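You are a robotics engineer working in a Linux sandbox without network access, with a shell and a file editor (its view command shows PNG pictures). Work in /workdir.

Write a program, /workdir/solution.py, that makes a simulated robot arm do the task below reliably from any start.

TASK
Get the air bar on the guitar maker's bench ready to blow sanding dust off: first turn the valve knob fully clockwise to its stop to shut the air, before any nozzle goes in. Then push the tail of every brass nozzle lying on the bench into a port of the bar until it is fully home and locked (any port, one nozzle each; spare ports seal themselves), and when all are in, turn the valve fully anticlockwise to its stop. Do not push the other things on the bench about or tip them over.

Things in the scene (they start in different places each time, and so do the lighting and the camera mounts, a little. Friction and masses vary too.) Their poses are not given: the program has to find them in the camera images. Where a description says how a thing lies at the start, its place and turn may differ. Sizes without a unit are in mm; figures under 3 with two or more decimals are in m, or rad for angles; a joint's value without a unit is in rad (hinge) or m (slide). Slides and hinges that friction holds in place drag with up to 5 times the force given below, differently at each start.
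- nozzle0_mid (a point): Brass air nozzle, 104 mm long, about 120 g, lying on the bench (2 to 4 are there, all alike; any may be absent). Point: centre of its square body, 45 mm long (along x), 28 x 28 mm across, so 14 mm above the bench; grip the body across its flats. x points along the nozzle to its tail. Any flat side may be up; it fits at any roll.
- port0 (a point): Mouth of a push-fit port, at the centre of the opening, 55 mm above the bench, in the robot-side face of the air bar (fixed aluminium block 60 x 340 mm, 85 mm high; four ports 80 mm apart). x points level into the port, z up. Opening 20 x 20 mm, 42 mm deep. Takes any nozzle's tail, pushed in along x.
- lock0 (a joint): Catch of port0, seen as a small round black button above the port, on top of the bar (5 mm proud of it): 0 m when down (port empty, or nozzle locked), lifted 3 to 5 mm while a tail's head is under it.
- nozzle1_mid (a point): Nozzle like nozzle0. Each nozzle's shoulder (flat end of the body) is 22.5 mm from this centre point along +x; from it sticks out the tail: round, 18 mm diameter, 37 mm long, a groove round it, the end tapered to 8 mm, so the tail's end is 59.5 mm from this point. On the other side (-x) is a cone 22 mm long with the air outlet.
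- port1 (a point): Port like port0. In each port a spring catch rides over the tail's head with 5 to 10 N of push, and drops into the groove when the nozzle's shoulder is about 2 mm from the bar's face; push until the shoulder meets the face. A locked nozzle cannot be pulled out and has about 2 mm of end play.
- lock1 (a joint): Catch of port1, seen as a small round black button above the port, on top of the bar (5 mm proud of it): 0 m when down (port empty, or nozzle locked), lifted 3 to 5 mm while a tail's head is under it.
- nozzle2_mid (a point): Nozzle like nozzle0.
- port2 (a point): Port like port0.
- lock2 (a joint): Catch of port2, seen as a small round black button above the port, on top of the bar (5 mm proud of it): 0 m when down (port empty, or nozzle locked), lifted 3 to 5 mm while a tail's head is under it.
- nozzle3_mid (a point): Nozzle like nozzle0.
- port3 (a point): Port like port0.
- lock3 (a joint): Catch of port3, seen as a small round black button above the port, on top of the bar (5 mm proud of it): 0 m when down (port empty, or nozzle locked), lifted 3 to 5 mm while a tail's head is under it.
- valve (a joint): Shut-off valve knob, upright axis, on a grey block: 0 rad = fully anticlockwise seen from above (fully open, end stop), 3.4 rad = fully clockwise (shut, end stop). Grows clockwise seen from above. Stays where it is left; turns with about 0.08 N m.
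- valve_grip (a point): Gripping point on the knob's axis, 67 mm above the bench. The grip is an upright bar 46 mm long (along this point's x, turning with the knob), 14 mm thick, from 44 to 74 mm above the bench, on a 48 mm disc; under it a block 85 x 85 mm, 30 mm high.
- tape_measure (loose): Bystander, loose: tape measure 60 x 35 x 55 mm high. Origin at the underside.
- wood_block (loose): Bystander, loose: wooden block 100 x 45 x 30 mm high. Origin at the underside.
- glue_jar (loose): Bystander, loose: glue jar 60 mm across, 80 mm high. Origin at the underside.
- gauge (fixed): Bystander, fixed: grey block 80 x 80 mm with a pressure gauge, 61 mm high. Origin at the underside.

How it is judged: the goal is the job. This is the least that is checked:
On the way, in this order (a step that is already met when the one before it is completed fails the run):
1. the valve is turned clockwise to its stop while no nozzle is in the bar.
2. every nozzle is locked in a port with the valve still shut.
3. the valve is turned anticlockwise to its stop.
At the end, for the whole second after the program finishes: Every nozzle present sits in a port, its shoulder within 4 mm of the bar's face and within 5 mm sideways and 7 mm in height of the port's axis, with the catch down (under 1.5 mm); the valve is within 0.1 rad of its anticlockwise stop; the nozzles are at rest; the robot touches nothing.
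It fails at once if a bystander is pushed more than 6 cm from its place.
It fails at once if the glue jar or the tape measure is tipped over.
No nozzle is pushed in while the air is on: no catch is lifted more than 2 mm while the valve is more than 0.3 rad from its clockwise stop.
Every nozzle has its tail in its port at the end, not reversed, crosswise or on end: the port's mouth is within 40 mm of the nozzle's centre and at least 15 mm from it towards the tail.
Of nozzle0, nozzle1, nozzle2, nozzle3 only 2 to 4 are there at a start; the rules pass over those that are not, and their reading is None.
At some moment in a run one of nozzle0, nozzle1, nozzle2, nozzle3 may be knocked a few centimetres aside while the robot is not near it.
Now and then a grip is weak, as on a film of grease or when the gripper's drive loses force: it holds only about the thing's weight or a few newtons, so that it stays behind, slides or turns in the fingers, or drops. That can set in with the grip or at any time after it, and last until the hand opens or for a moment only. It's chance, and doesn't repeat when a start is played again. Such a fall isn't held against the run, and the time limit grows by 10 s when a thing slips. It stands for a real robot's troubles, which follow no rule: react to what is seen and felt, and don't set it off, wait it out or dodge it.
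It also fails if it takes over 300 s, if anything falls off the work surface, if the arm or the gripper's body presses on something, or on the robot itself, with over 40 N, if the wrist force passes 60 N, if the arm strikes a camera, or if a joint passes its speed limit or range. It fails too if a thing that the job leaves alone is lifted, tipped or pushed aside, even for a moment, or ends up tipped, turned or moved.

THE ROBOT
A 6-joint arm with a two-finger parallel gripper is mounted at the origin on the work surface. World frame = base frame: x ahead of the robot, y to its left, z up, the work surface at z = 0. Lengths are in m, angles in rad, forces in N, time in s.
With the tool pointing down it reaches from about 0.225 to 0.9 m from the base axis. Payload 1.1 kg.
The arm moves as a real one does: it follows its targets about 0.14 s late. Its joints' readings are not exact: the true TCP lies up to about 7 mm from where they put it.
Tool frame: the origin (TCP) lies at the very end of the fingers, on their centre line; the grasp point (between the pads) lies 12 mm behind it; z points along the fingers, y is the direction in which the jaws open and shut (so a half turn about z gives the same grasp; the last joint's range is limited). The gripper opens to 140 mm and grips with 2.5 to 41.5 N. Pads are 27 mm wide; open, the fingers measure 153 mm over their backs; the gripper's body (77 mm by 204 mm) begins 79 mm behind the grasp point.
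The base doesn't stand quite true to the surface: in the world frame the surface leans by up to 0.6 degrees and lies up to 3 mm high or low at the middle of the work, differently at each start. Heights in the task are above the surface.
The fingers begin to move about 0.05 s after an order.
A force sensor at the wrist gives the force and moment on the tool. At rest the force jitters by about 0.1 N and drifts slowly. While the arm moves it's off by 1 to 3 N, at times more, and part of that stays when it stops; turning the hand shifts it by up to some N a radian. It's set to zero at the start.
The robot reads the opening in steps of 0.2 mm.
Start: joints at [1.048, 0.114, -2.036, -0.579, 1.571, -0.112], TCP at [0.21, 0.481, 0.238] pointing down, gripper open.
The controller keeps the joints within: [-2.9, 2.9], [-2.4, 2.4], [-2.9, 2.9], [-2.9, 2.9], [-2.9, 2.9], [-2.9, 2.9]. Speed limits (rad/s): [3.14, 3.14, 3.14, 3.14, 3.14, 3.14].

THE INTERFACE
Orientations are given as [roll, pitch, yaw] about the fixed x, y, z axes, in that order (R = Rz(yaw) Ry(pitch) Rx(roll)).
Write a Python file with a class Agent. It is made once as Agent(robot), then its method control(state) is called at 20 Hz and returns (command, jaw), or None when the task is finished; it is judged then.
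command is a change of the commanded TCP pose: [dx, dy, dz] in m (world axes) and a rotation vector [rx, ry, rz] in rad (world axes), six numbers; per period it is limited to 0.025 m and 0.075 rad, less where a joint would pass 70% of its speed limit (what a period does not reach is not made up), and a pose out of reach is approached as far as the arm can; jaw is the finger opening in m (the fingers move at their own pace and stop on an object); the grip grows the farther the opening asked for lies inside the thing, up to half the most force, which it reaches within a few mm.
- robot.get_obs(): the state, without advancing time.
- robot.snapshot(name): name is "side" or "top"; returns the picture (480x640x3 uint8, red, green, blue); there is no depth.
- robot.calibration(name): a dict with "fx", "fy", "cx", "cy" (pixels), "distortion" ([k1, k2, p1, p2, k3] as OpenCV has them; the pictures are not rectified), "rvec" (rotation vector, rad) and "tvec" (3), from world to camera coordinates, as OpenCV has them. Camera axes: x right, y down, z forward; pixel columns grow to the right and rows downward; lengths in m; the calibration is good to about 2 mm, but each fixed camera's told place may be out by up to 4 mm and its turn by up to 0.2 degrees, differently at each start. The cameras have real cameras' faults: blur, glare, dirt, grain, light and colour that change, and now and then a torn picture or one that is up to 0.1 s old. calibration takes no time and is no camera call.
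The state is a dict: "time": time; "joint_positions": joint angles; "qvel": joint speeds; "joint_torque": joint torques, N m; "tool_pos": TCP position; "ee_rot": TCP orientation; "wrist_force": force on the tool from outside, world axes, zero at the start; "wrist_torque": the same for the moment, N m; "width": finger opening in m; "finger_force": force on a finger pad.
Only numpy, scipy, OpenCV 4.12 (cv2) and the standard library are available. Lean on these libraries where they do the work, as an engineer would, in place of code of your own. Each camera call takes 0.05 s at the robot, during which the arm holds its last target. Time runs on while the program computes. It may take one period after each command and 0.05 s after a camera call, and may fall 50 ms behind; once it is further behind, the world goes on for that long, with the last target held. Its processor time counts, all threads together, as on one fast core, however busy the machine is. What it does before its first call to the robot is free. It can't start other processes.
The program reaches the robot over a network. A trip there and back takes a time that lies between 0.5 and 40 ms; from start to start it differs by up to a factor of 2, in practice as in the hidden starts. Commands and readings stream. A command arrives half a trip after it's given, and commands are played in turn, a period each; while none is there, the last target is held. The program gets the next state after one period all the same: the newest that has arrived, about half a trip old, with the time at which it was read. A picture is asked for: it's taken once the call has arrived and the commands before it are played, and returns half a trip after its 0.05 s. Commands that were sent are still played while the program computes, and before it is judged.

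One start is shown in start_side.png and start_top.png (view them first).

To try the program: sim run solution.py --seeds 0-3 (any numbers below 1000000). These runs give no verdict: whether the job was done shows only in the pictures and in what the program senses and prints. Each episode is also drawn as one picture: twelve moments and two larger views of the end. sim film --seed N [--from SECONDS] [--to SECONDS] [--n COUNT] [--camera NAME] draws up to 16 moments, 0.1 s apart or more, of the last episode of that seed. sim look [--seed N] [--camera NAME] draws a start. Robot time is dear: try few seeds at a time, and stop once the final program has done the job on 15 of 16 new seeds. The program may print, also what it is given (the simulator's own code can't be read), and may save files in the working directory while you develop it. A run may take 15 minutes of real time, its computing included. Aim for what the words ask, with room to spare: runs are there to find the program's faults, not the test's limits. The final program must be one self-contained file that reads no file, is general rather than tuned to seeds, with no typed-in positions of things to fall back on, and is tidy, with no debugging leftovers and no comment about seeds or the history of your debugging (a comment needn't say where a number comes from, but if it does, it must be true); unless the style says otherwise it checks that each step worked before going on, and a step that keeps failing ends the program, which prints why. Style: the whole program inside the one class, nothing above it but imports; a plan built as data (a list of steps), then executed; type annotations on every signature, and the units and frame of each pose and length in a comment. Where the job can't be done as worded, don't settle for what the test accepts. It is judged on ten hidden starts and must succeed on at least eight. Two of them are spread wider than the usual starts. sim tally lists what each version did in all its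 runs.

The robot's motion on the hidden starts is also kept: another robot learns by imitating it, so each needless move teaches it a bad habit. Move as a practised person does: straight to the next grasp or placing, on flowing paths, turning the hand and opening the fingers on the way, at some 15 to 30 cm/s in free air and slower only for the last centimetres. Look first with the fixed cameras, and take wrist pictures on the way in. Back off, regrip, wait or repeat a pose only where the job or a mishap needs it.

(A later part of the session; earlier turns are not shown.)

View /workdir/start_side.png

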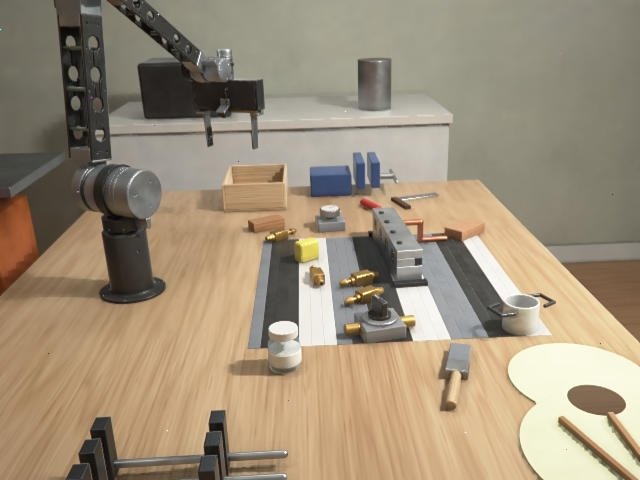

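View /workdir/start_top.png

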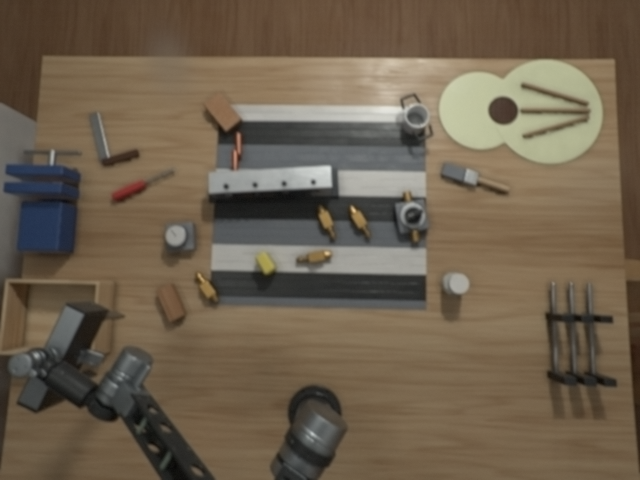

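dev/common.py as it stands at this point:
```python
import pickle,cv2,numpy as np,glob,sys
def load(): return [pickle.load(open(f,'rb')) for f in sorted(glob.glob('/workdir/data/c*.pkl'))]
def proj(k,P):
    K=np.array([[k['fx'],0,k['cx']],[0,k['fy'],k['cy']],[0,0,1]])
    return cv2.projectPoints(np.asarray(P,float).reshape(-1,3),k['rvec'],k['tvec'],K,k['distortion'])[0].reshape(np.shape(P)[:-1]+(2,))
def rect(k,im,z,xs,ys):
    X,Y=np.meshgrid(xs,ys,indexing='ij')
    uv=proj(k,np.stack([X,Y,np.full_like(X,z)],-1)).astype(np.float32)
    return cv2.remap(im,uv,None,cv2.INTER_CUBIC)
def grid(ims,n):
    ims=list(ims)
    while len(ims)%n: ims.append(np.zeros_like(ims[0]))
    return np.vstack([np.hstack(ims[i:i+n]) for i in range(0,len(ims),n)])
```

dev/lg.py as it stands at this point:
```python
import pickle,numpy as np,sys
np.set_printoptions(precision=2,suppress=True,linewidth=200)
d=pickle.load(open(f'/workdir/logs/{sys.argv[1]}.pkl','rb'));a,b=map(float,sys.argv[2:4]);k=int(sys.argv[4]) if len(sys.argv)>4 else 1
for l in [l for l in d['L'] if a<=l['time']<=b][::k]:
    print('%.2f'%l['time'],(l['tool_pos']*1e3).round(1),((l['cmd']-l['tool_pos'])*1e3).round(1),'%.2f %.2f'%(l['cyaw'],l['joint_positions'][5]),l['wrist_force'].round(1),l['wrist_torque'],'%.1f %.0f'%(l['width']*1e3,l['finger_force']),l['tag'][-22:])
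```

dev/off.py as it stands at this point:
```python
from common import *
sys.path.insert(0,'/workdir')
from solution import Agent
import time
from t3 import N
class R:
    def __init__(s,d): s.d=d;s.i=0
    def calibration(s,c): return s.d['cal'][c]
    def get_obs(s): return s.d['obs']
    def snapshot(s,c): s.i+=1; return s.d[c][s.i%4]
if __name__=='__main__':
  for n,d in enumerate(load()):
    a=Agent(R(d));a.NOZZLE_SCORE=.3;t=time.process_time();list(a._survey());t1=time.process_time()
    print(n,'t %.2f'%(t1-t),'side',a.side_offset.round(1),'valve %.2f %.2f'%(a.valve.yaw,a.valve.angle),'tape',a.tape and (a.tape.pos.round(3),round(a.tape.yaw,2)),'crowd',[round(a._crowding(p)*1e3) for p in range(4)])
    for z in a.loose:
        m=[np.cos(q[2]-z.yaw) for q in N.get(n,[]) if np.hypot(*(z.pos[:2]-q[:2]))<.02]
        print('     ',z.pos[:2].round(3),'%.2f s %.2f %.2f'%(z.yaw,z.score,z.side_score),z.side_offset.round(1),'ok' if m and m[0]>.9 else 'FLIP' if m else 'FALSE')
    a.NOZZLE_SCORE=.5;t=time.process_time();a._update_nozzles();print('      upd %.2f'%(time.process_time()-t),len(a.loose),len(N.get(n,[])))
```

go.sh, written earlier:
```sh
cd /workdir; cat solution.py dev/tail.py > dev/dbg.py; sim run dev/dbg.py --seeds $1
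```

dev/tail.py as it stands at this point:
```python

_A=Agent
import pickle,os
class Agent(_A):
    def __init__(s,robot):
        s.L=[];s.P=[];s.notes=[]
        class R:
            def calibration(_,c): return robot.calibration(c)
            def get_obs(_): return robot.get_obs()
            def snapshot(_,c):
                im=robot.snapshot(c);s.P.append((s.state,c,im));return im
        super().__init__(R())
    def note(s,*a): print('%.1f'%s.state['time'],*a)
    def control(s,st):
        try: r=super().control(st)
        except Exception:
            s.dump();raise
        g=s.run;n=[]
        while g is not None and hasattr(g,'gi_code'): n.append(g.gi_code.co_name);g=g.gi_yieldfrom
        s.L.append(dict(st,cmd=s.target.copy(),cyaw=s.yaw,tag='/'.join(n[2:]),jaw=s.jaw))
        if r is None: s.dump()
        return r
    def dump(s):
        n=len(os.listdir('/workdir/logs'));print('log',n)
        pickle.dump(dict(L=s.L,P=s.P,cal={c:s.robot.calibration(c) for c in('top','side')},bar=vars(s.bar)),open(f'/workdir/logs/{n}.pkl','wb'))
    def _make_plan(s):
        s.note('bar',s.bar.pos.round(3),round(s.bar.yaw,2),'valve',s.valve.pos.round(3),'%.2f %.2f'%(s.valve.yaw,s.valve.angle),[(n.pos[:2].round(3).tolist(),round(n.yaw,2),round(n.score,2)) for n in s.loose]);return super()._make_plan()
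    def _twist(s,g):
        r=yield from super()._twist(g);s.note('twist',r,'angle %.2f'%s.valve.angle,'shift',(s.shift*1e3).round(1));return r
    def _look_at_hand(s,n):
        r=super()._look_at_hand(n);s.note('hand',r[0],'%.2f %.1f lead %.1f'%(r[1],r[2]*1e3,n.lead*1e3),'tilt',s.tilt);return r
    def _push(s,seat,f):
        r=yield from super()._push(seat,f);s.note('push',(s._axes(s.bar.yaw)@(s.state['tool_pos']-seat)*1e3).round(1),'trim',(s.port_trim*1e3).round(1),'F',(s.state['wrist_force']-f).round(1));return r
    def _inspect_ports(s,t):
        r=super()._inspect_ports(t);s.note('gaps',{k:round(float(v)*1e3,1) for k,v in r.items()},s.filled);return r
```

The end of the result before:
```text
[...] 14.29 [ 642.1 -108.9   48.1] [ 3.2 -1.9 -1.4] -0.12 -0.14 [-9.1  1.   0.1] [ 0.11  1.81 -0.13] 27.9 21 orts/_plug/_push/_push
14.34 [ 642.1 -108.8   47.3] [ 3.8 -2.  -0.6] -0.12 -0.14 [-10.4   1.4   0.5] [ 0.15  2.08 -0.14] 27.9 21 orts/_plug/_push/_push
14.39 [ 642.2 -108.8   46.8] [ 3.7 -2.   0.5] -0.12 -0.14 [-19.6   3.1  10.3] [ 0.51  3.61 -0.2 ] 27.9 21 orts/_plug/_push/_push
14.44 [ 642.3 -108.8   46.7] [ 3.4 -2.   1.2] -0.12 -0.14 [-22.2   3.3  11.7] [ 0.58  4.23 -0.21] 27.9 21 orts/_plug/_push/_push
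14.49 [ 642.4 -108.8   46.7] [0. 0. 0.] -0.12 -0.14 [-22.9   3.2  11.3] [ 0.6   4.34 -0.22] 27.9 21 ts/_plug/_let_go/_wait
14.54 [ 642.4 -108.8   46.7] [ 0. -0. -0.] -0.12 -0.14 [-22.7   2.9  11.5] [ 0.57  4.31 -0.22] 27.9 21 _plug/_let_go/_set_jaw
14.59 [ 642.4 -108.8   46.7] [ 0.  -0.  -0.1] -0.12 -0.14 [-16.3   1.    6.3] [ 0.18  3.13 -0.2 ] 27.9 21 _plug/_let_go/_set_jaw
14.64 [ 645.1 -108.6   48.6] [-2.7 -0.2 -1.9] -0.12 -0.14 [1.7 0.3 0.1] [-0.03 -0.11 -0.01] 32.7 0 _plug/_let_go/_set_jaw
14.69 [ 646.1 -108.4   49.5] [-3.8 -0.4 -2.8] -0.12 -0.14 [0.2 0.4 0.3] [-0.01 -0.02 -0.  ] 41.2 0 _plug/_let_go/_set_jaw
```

```bash
cd /workdir; bash dev/go.sh 12-15
```

```text
seed 12: stopped at 11.17 s: the program stopped with an error, or used up its computing time (11.17 s, 0.37 s of it while the program computed)
  peaks (forces smoothed over 0.04 s; joint_speed as a share of its limit): {'wrist_N': 17.64, 'joint_speed': 0.56}
  printed:
    Traceback (most recent call last):
      File "/workdir/dev/dbg.py", line 980, in control
        try: r=super().control(st)
               ~~~~~~~~~~~~~~~^^^^
      File "/workdir/dev/dbg.py", line 92, in control
        next(self.run)
        ~~~~^^^^^^^^^^
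      File "/workdir/dev/dbg.py", line 115, in _execute
        if not (yield from self._attempt(*step)):
                ^^^^^^^^^^^^^^^^^^^^^^^^^^^^^^^
      File "/workdir/dev/dbg.py", line 123, in _attempt
        yield from action(*arguments)
      File "/workdir/dev/dbg.py", line 160, in _fill_ports
        yield from self._carry(nozzle, port)
      File "/workdir/dev/dbg.py", line 360, in _carry
        yield from self._travel(spot, self.bar.yaw, carrying=True, tilt=0.15 * (self._crowding(port) > 0))
      File "/workdir/dev/dbg.py", line 517, in _travel
        elif self.state["wrist_force"][2] - lift0 > 7.0:
                                            ^^^^^
    UnboundLocalError: cannot access local variable 'lift0' where it is not associated with a value
    0.1 bar [ 0.652 -0.059  0.   ] -0.1 valve [ 0.423 -0.442  0.   ] -0.40 1.35 [([0.514, 0.173], 0.79, 0.74), ([0.539, 0.024], 5.33, 0.72), ([0.558, -0.157], 4.11, 0.76), ([0.47, -0.021], 2.31, 0.65)]
    7.9 twist True angle 3.44 shift [-1.5 -4.5  0. ]
    log 1
seed 13: ran (62.98 s, 0.36 s of it while the program computed)
  peaks (forces smoothed over 0.04 s; joint_speed as a share of its limit): {'wrist_N': 24.2, 'joint_speed': 0.56}
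  printed:
    0.1 bar [0.649 0.03  0.   ] -0.08 valve [ 0.446 -0.379  0.   ] -0.51 1.59 [([0.514, 0.114], 6.03, 0.74), ([0.508, -0.167], 1.3, 0.71), ([0.469, 0.004], 1.89, 0.73), ([0.375, -0.251], 2.38, 0.72)]
    7.5 twist True angle 3.45 shift [-3.  -2.6  0. ]
    12.1 s, plug in nozzle 1: the fingers did not close on the nozzle's body
    18.5 hand False 0.00 -3.2 lead 2.0 tilt 0.0
    21.1 push [-0.2 -2.6 -1. ] trim [0. 0. 0.] F [-22.    1.7  11.6]
    25.4 hand False 0.00 -2.8 lead 2.0 tilt 0.0
    27.8 push [-1.7  0.2 -0.5] trim [-0.1 -2.1 -0.5] F [-20.4  -1.1  10.3]
    33.5 hand False 0.00 -3.2 lead 2.0 tilt 0.0
    36.0 push [ 1.2 -0.4 -0.2] trim [-1.  -1.9 -0.8] F [-21.9   0.1  11.8]
    40.1 s, plug in nozzle 4: the fingers did not close on the nozzle's body
    47.2 hand False 0.00 -1.6 lead 2.0 tilt 0.0
    49.9 push [-0.3 -1.4 -0.4] trim [-0.4 -2.2 -0.9] F [-20.2   2.8  12.2]
    52.6 gaps {0: 3.1, 1: 2.8, 2: 3.1, 3: 3.0} {0, 1, 2, 3}
    55.6 twist False angle 0.56 shift [-3.  -2.6  0. ]
    60.5 twist True angle -0.08 shift [-3.3 -2.8  0. ]
    Done: 4 nozzles are locked in and the air is on.
    log 4
seed 14: ran (20.7 s, 0.33 s of it while the program computed)
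  peaks (forces smoothed over 0.04 s; joint_speed as a share of its limit): {'wrist_N': 31.91, 'joint_speed': 0.45}
  printed:
    0.1 bar [0.649 0.005 0.   ] 0.12 valve [0.428 0.393 0.   ] 0.34 1.91 [([0.554, -0.118], 5.27, 0.75), ([0.49, 0.144], 3.42, 0.71), ([0.438, -0.023], 4.66, 0.7), ([0.352, -0.273], 2.91, 0.69)]
    5.0 twist True angle 3.46 shift [ 5.4 -3.4  0. ]
    7.7 s, plug in nozzle 1: the nozzle has been moved
    10.5 s, plug in nozzle 1: the nozzle has been moved
    13.2 s, plug in nozzle 1: the nozzle has been moved
    15.9 s, plug in nozzle 1: the nozzle has been moved
    18.7 s, plug in nozzle 1: the nozzle has been moved
    Giving up: could not plug in nozzle 1 in 5 tries.
    log 2
seed 15: ran (30.36 s, 0.32 s of it while the program computed)
  peaks (forces smoothed over 0.04 s; joint_speed as a share of its limit): {'wrist_N': 29.49, 'joint_speed': 0.47}
  printed:
    0.1 bar [0.585 0.016 0.   ] -0.15 valve [0.535 0.338 0.   ] -0.07 2.02 [([0.446, 0.047], 1.04, 0.72), ([0.359, 0.265], 3.45, 0.73)]
    5.2 twist True angle 3.44 shift [ 3.5 -5.7  0. ]
    14.1 hand False 0.00 -0.6 lead 2.0 tilt 0.0
    16.5 push [-0.7 -0.7 -0.8] trim [0. 0. 0.] F [-19.5   1.    8.9]
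    18.1 s, plug in nozzle 2: the nozzle has been moved
    20.7 s, plug in nozzle 2: the nozzle has been moved
    23.3 s, plug in nozzle 2: the nozzle has been moved
    25.8 s, plug in nozzle 2: the nozzle has been moved
    28.3 s, plug in nozzle 2: the nozzle has been moved
    Giving up: could not plug in nozzle 2 in 5 tries.
    log 3
seed 12 drawn, picture: /workdir/pics/film_22_12.png
seed 13 drawn, picture: /workdir/pics/film_22_13.png
seed 14 drawn, picture: /workdir/pics/film_22_14.png
seed 15 drawn, picture: /workdir/pics/film_22_15.png
4 run
```

```bash
cd /workdir; cat > dev/ps.py <<'E'
import pickle,numpy as np,sys,cv2
from common import grid
o=[]
for spec in sys.argv[1:]:
    n,a,b=spec.split(':');d=pickle.load(open(f'/workdir/logs/{n}.pkl','rb'))
    for s,c,im in d['P']:
        if float(a)<=s['time']<=float(b):
            im=(im[110:350,150:490] if c=='top' else im[150:390,220:560])[...,::-1]
            im=cv2.resize((im*min(2,130/im.mean())).clip(0,255).astype(np.uint8),None,fx=1.5,fy=1.5,interpolation=cv2.INTER_CUBIC)
            cv2.putText(im,'%s %.1f'%(n,s['time']),(4,18),0,.6,(0,0,255),2);o.append(im)
cv2.imwrite('/workdir/pics/a.png',grid(o,3))
E
python3 dev/ps.py 2:5:10 3:16:20; python3 dev/lg.py 4 11 12.2 2;  python3 dev/lg.py 4 39 40.2 2
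```

View /workdir/pics/a.png

```text
11.03 [ 373.6 -256.8   38.1] [ -0.5   1.6 -17.9] 2.14 -2.87 [ 0.1  0.7 -0.6] [-0.01 -0.    0.  ] 60.6 0 ll_ports/_pick/_travel
11.13 [ 373.6 -256.8   28.5] [ -0.5   1.6 -14.2] 2.14 -2.87 [ 0.4 -0.6 -0.4] [-0.03  0.01  0.01] 60.6 0 ll_ports/_pick/_travel
11.23 [ 373.6 -256.7   21.1] [ -0.6   1.5 -11.3] 2.14 -2.87 [ 1.1 -0.  -0. ] [-0.01  0.    0.01] 60.6 0 ll_ports/_pick/_travel
11.33 [ 373.5 -256.1   15.1] [-0.4  0.9 -8.3] 2.14 -2.87 [0.5 0.1 0.4] [0.01 0.01 0.  ] 60.6 0 ll_ports/_pick/_travel
11.43 [ 373.4 -255.6   10.5] [-0.3  0.4 -4.5] 2.14 -2.87 [ 1.2 -0.2  0.3] [-0.    0.02 -0.01] 60.6 0 ts/_pick/_travel/_wait
11.53 [ 373.2 -255.3    7.7] [-0.2  0.1 -1.7] 2.14 -2.87 [ 0.2 -0.1 -0. ] [-0.01 -0.01 -0.01] 60.6 0 l_ports/_pick/_set_jaw
11.63 [ 373.3 -255.1    6.9] [-0.2 -0.  -0.9] 2.14 -2.87 [ 0.3 -0.4 -0.2] [-0.01  0.    0.01] 55.8 0 l_ports/_pick/_set_jaw
11.73 [ 373.5 -255.1    6.9] [-0.4 -0.1 -0.9] 2.14 -2.87 [ 2.7  1.9 -0.1] [ 0.2  -0.34 -0.01] 37.0 0 l_ports/_pick/_set_jaw
11.83 [ 373.4 -255.2    6.9] [-0.3  0.1 -0.9] 2.14 -2.87 [0.1 0.2 0.6] [0.04 0.01 0.  ] 31.7 18 l_ports/_pick/_set_jaw
11.93 [ 373.4 -255.2    6.9] [-0.3  0.  -0.9] 2.14 -2.87 [ 0.6 -0.1 -0.1] [-0.01  0.01  0.01] 36.4 0 l_ports/_pick/_set_jaw
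12.03 [ 373.2 -255.1    6.7] [-0.2 -0.1 -0.7] 2.14 -2.87 [ 0.5 -0.1 -0.3] [ 0.01 -0.    0.01] 54.4 0 l_ports/_pick/_set_jaw
12.13 [ 373.2 -255.1    6.6] [-0.1 -0.1  3.9] 2.14 -2.87 [ 0.6 -0.2 -0.3] [-0.01  0.   -0.  ] 59.8 0 l_ports/_search/_glide
39.04 [ 372.9 -254.4   41.8] [ -1.4  -0.3 -19.6] 2.14 -2.87 [ 1.1 -0.3 -0.6] [-0.    0.02  0.  ] 59.8 0 ll_ports/_pick/_travel
39.14 [ 372.9 -254.4   31.5] [ -1.4  -0.2 -15.5] 2.14 -2.87 [-0.1 -0.1 -0.4] [-0.    0.01  0.  ] 59.8 0 ll_ports/_pick/_travel
39.24 [ 373.  -254.5   23.5] [ -1.5  -0.2 -12.5] 2.14 -2.87 [-0.3 -0.1  0.6] [ 0.01 -0.   -0.01] 59.8 0 ll_ports/_pick/_travel
39.34 [ 372.6 -254.5   17. ] [-1.2 -0.2 -9.2] 2.14 -2.87 [ 0.7  0.  -1.1] [-0.01  0.01  0.01] 59.8 0 ll_ports/_pick/_travel
39.44 [ 372.2 -254.5   11.9] [-0.7 -0.2 -5.9] 2.14 -2.87 [ 0.3 -0.8 -0.8] [-0.01  0.01 -0.01] 59.8 0 ll_ports/_pick/_travel
39.54 [ 371.9 -254.5    8.7] [-0.4 -0.2 -2.7] 2.14 -2.87 [ 0.4 -0.1 -0.3] [-0.01  0.01  0.01] 59.8 0 ts/_pick/_travel/_wait
39.64 [ 371.8 -254.5    7.1] [-0.3 -0.2 -1.1] 2.14 -2.87 [ 0.4  0.  -0.2] [-0.01  0.    0.  ] 59.8 0 l_ports/_pick/_set_jaw
39.74 [ 371.8 -254.6    6.9] [-0.3 -0.1 -0.9] 2.14 -2.87 [ 0.1 -0.3 -0.3] [-0.01  0.01  0.  ] 46.3 0 l_ports/_pick/_set_jaw
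39.84 [ 371.8 -254.7    6.9] [-0.3  0.  -0.9] 2.14 -2.87 [ 0.3 -0.2  0. ] [-0.01  0.02 -0.01] 31.3 18 l_ports/_pick/_set_jaw
39.94 [ 371.8 -254.7    6.9] [-0.3  0.  -0.9] 2.14 -2.87 [-0.1  0.1  1.5] [0.09 0.09 0.01] 31.3 18 l_ports/_pick/_set_jaw
40.04 [ 371.7 -254.6    6.7] [-0.2 -0.  -0.7] 2.14 -2.87 [ 0.1 -0.3 -0.1] [0.   0.01 0.01] 44.7 0 l_ports/_pick/_set_jaw
40.14 [ 371.6 -254.6    6.6] [-0.1 -0.1  0.7] 2.14 -2.87 [ 0.3 -0.1 -0. ] [-0.02  0.   -0.  ] 57.8 0 l_ports/_search/_glide
```

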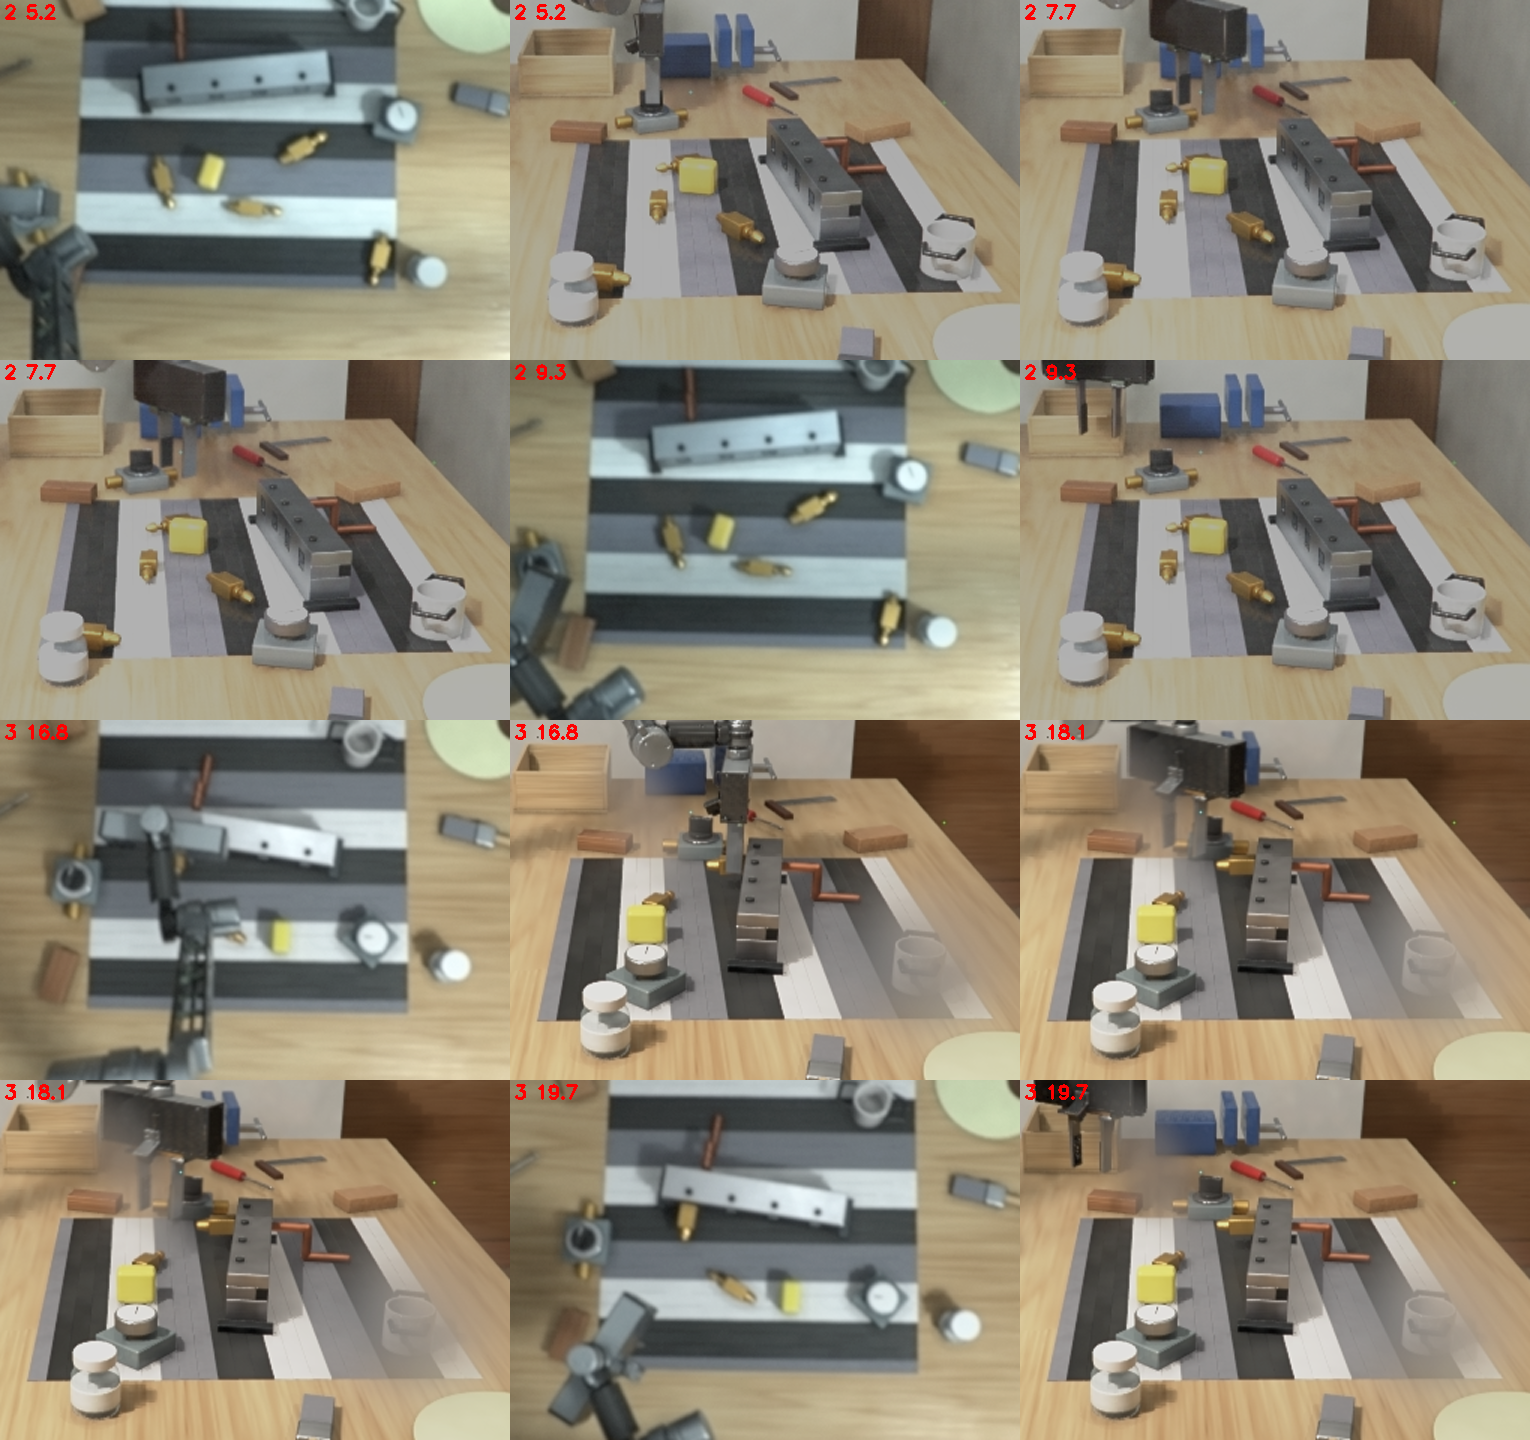

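```bash
cd /workdir; cat > dev/t6.py <<'E'
from off import *
d=pickle.load(open('/workdir/logs/4.pkl','rb'))
P=d['P'];c0=load()[13];a=Agent(R(c0));list(a._survey())
T=[p for p in P if p[1]=='top' and p[0]['time']>52];S=[p for p in P if p[1]=='side' and 49.9<p[0]['time']]
top=np.mean([p[2] for p in T],0).astype(np.float32)
X,Y=np.meshgrid(np.arange(.03,-.09,-.00025),np.arange(.17,-.17,-.00025),indexing='ij')
Q=np.dstack([X,Y,0*X+.069])@a._axes(a.bar.yaw)+a.bar.pos
im=cv2.remap(top,np.float32(a._project('top',Q)),None,cv2.INTER_CUBIC)*1.8
for x in(0,-.045): im[int((.03-x)/.00025),::3]=(255,0,0)
o=[]
for s in S[:2]:
    u=a._project('side',a._port(2)).astype(int);o.append(cv2.resize(s[2][u[1]-45:u[1]+35,u[0]-50:u[0]+35]*2.,None,fx=8,fy=8,interpolation=cv2.INTER_CUBIC))
cv2.imwrite('/workdir/pics/a.png',np.vstack([im[:,:1360],np.hstack(o)]).clip(0,255).astype(np.uint8)[...,::-1])
E
cd dev; python3 t6.py
```

View /workdir/pics/a.png

View /workdir/pics/film_22_13.png

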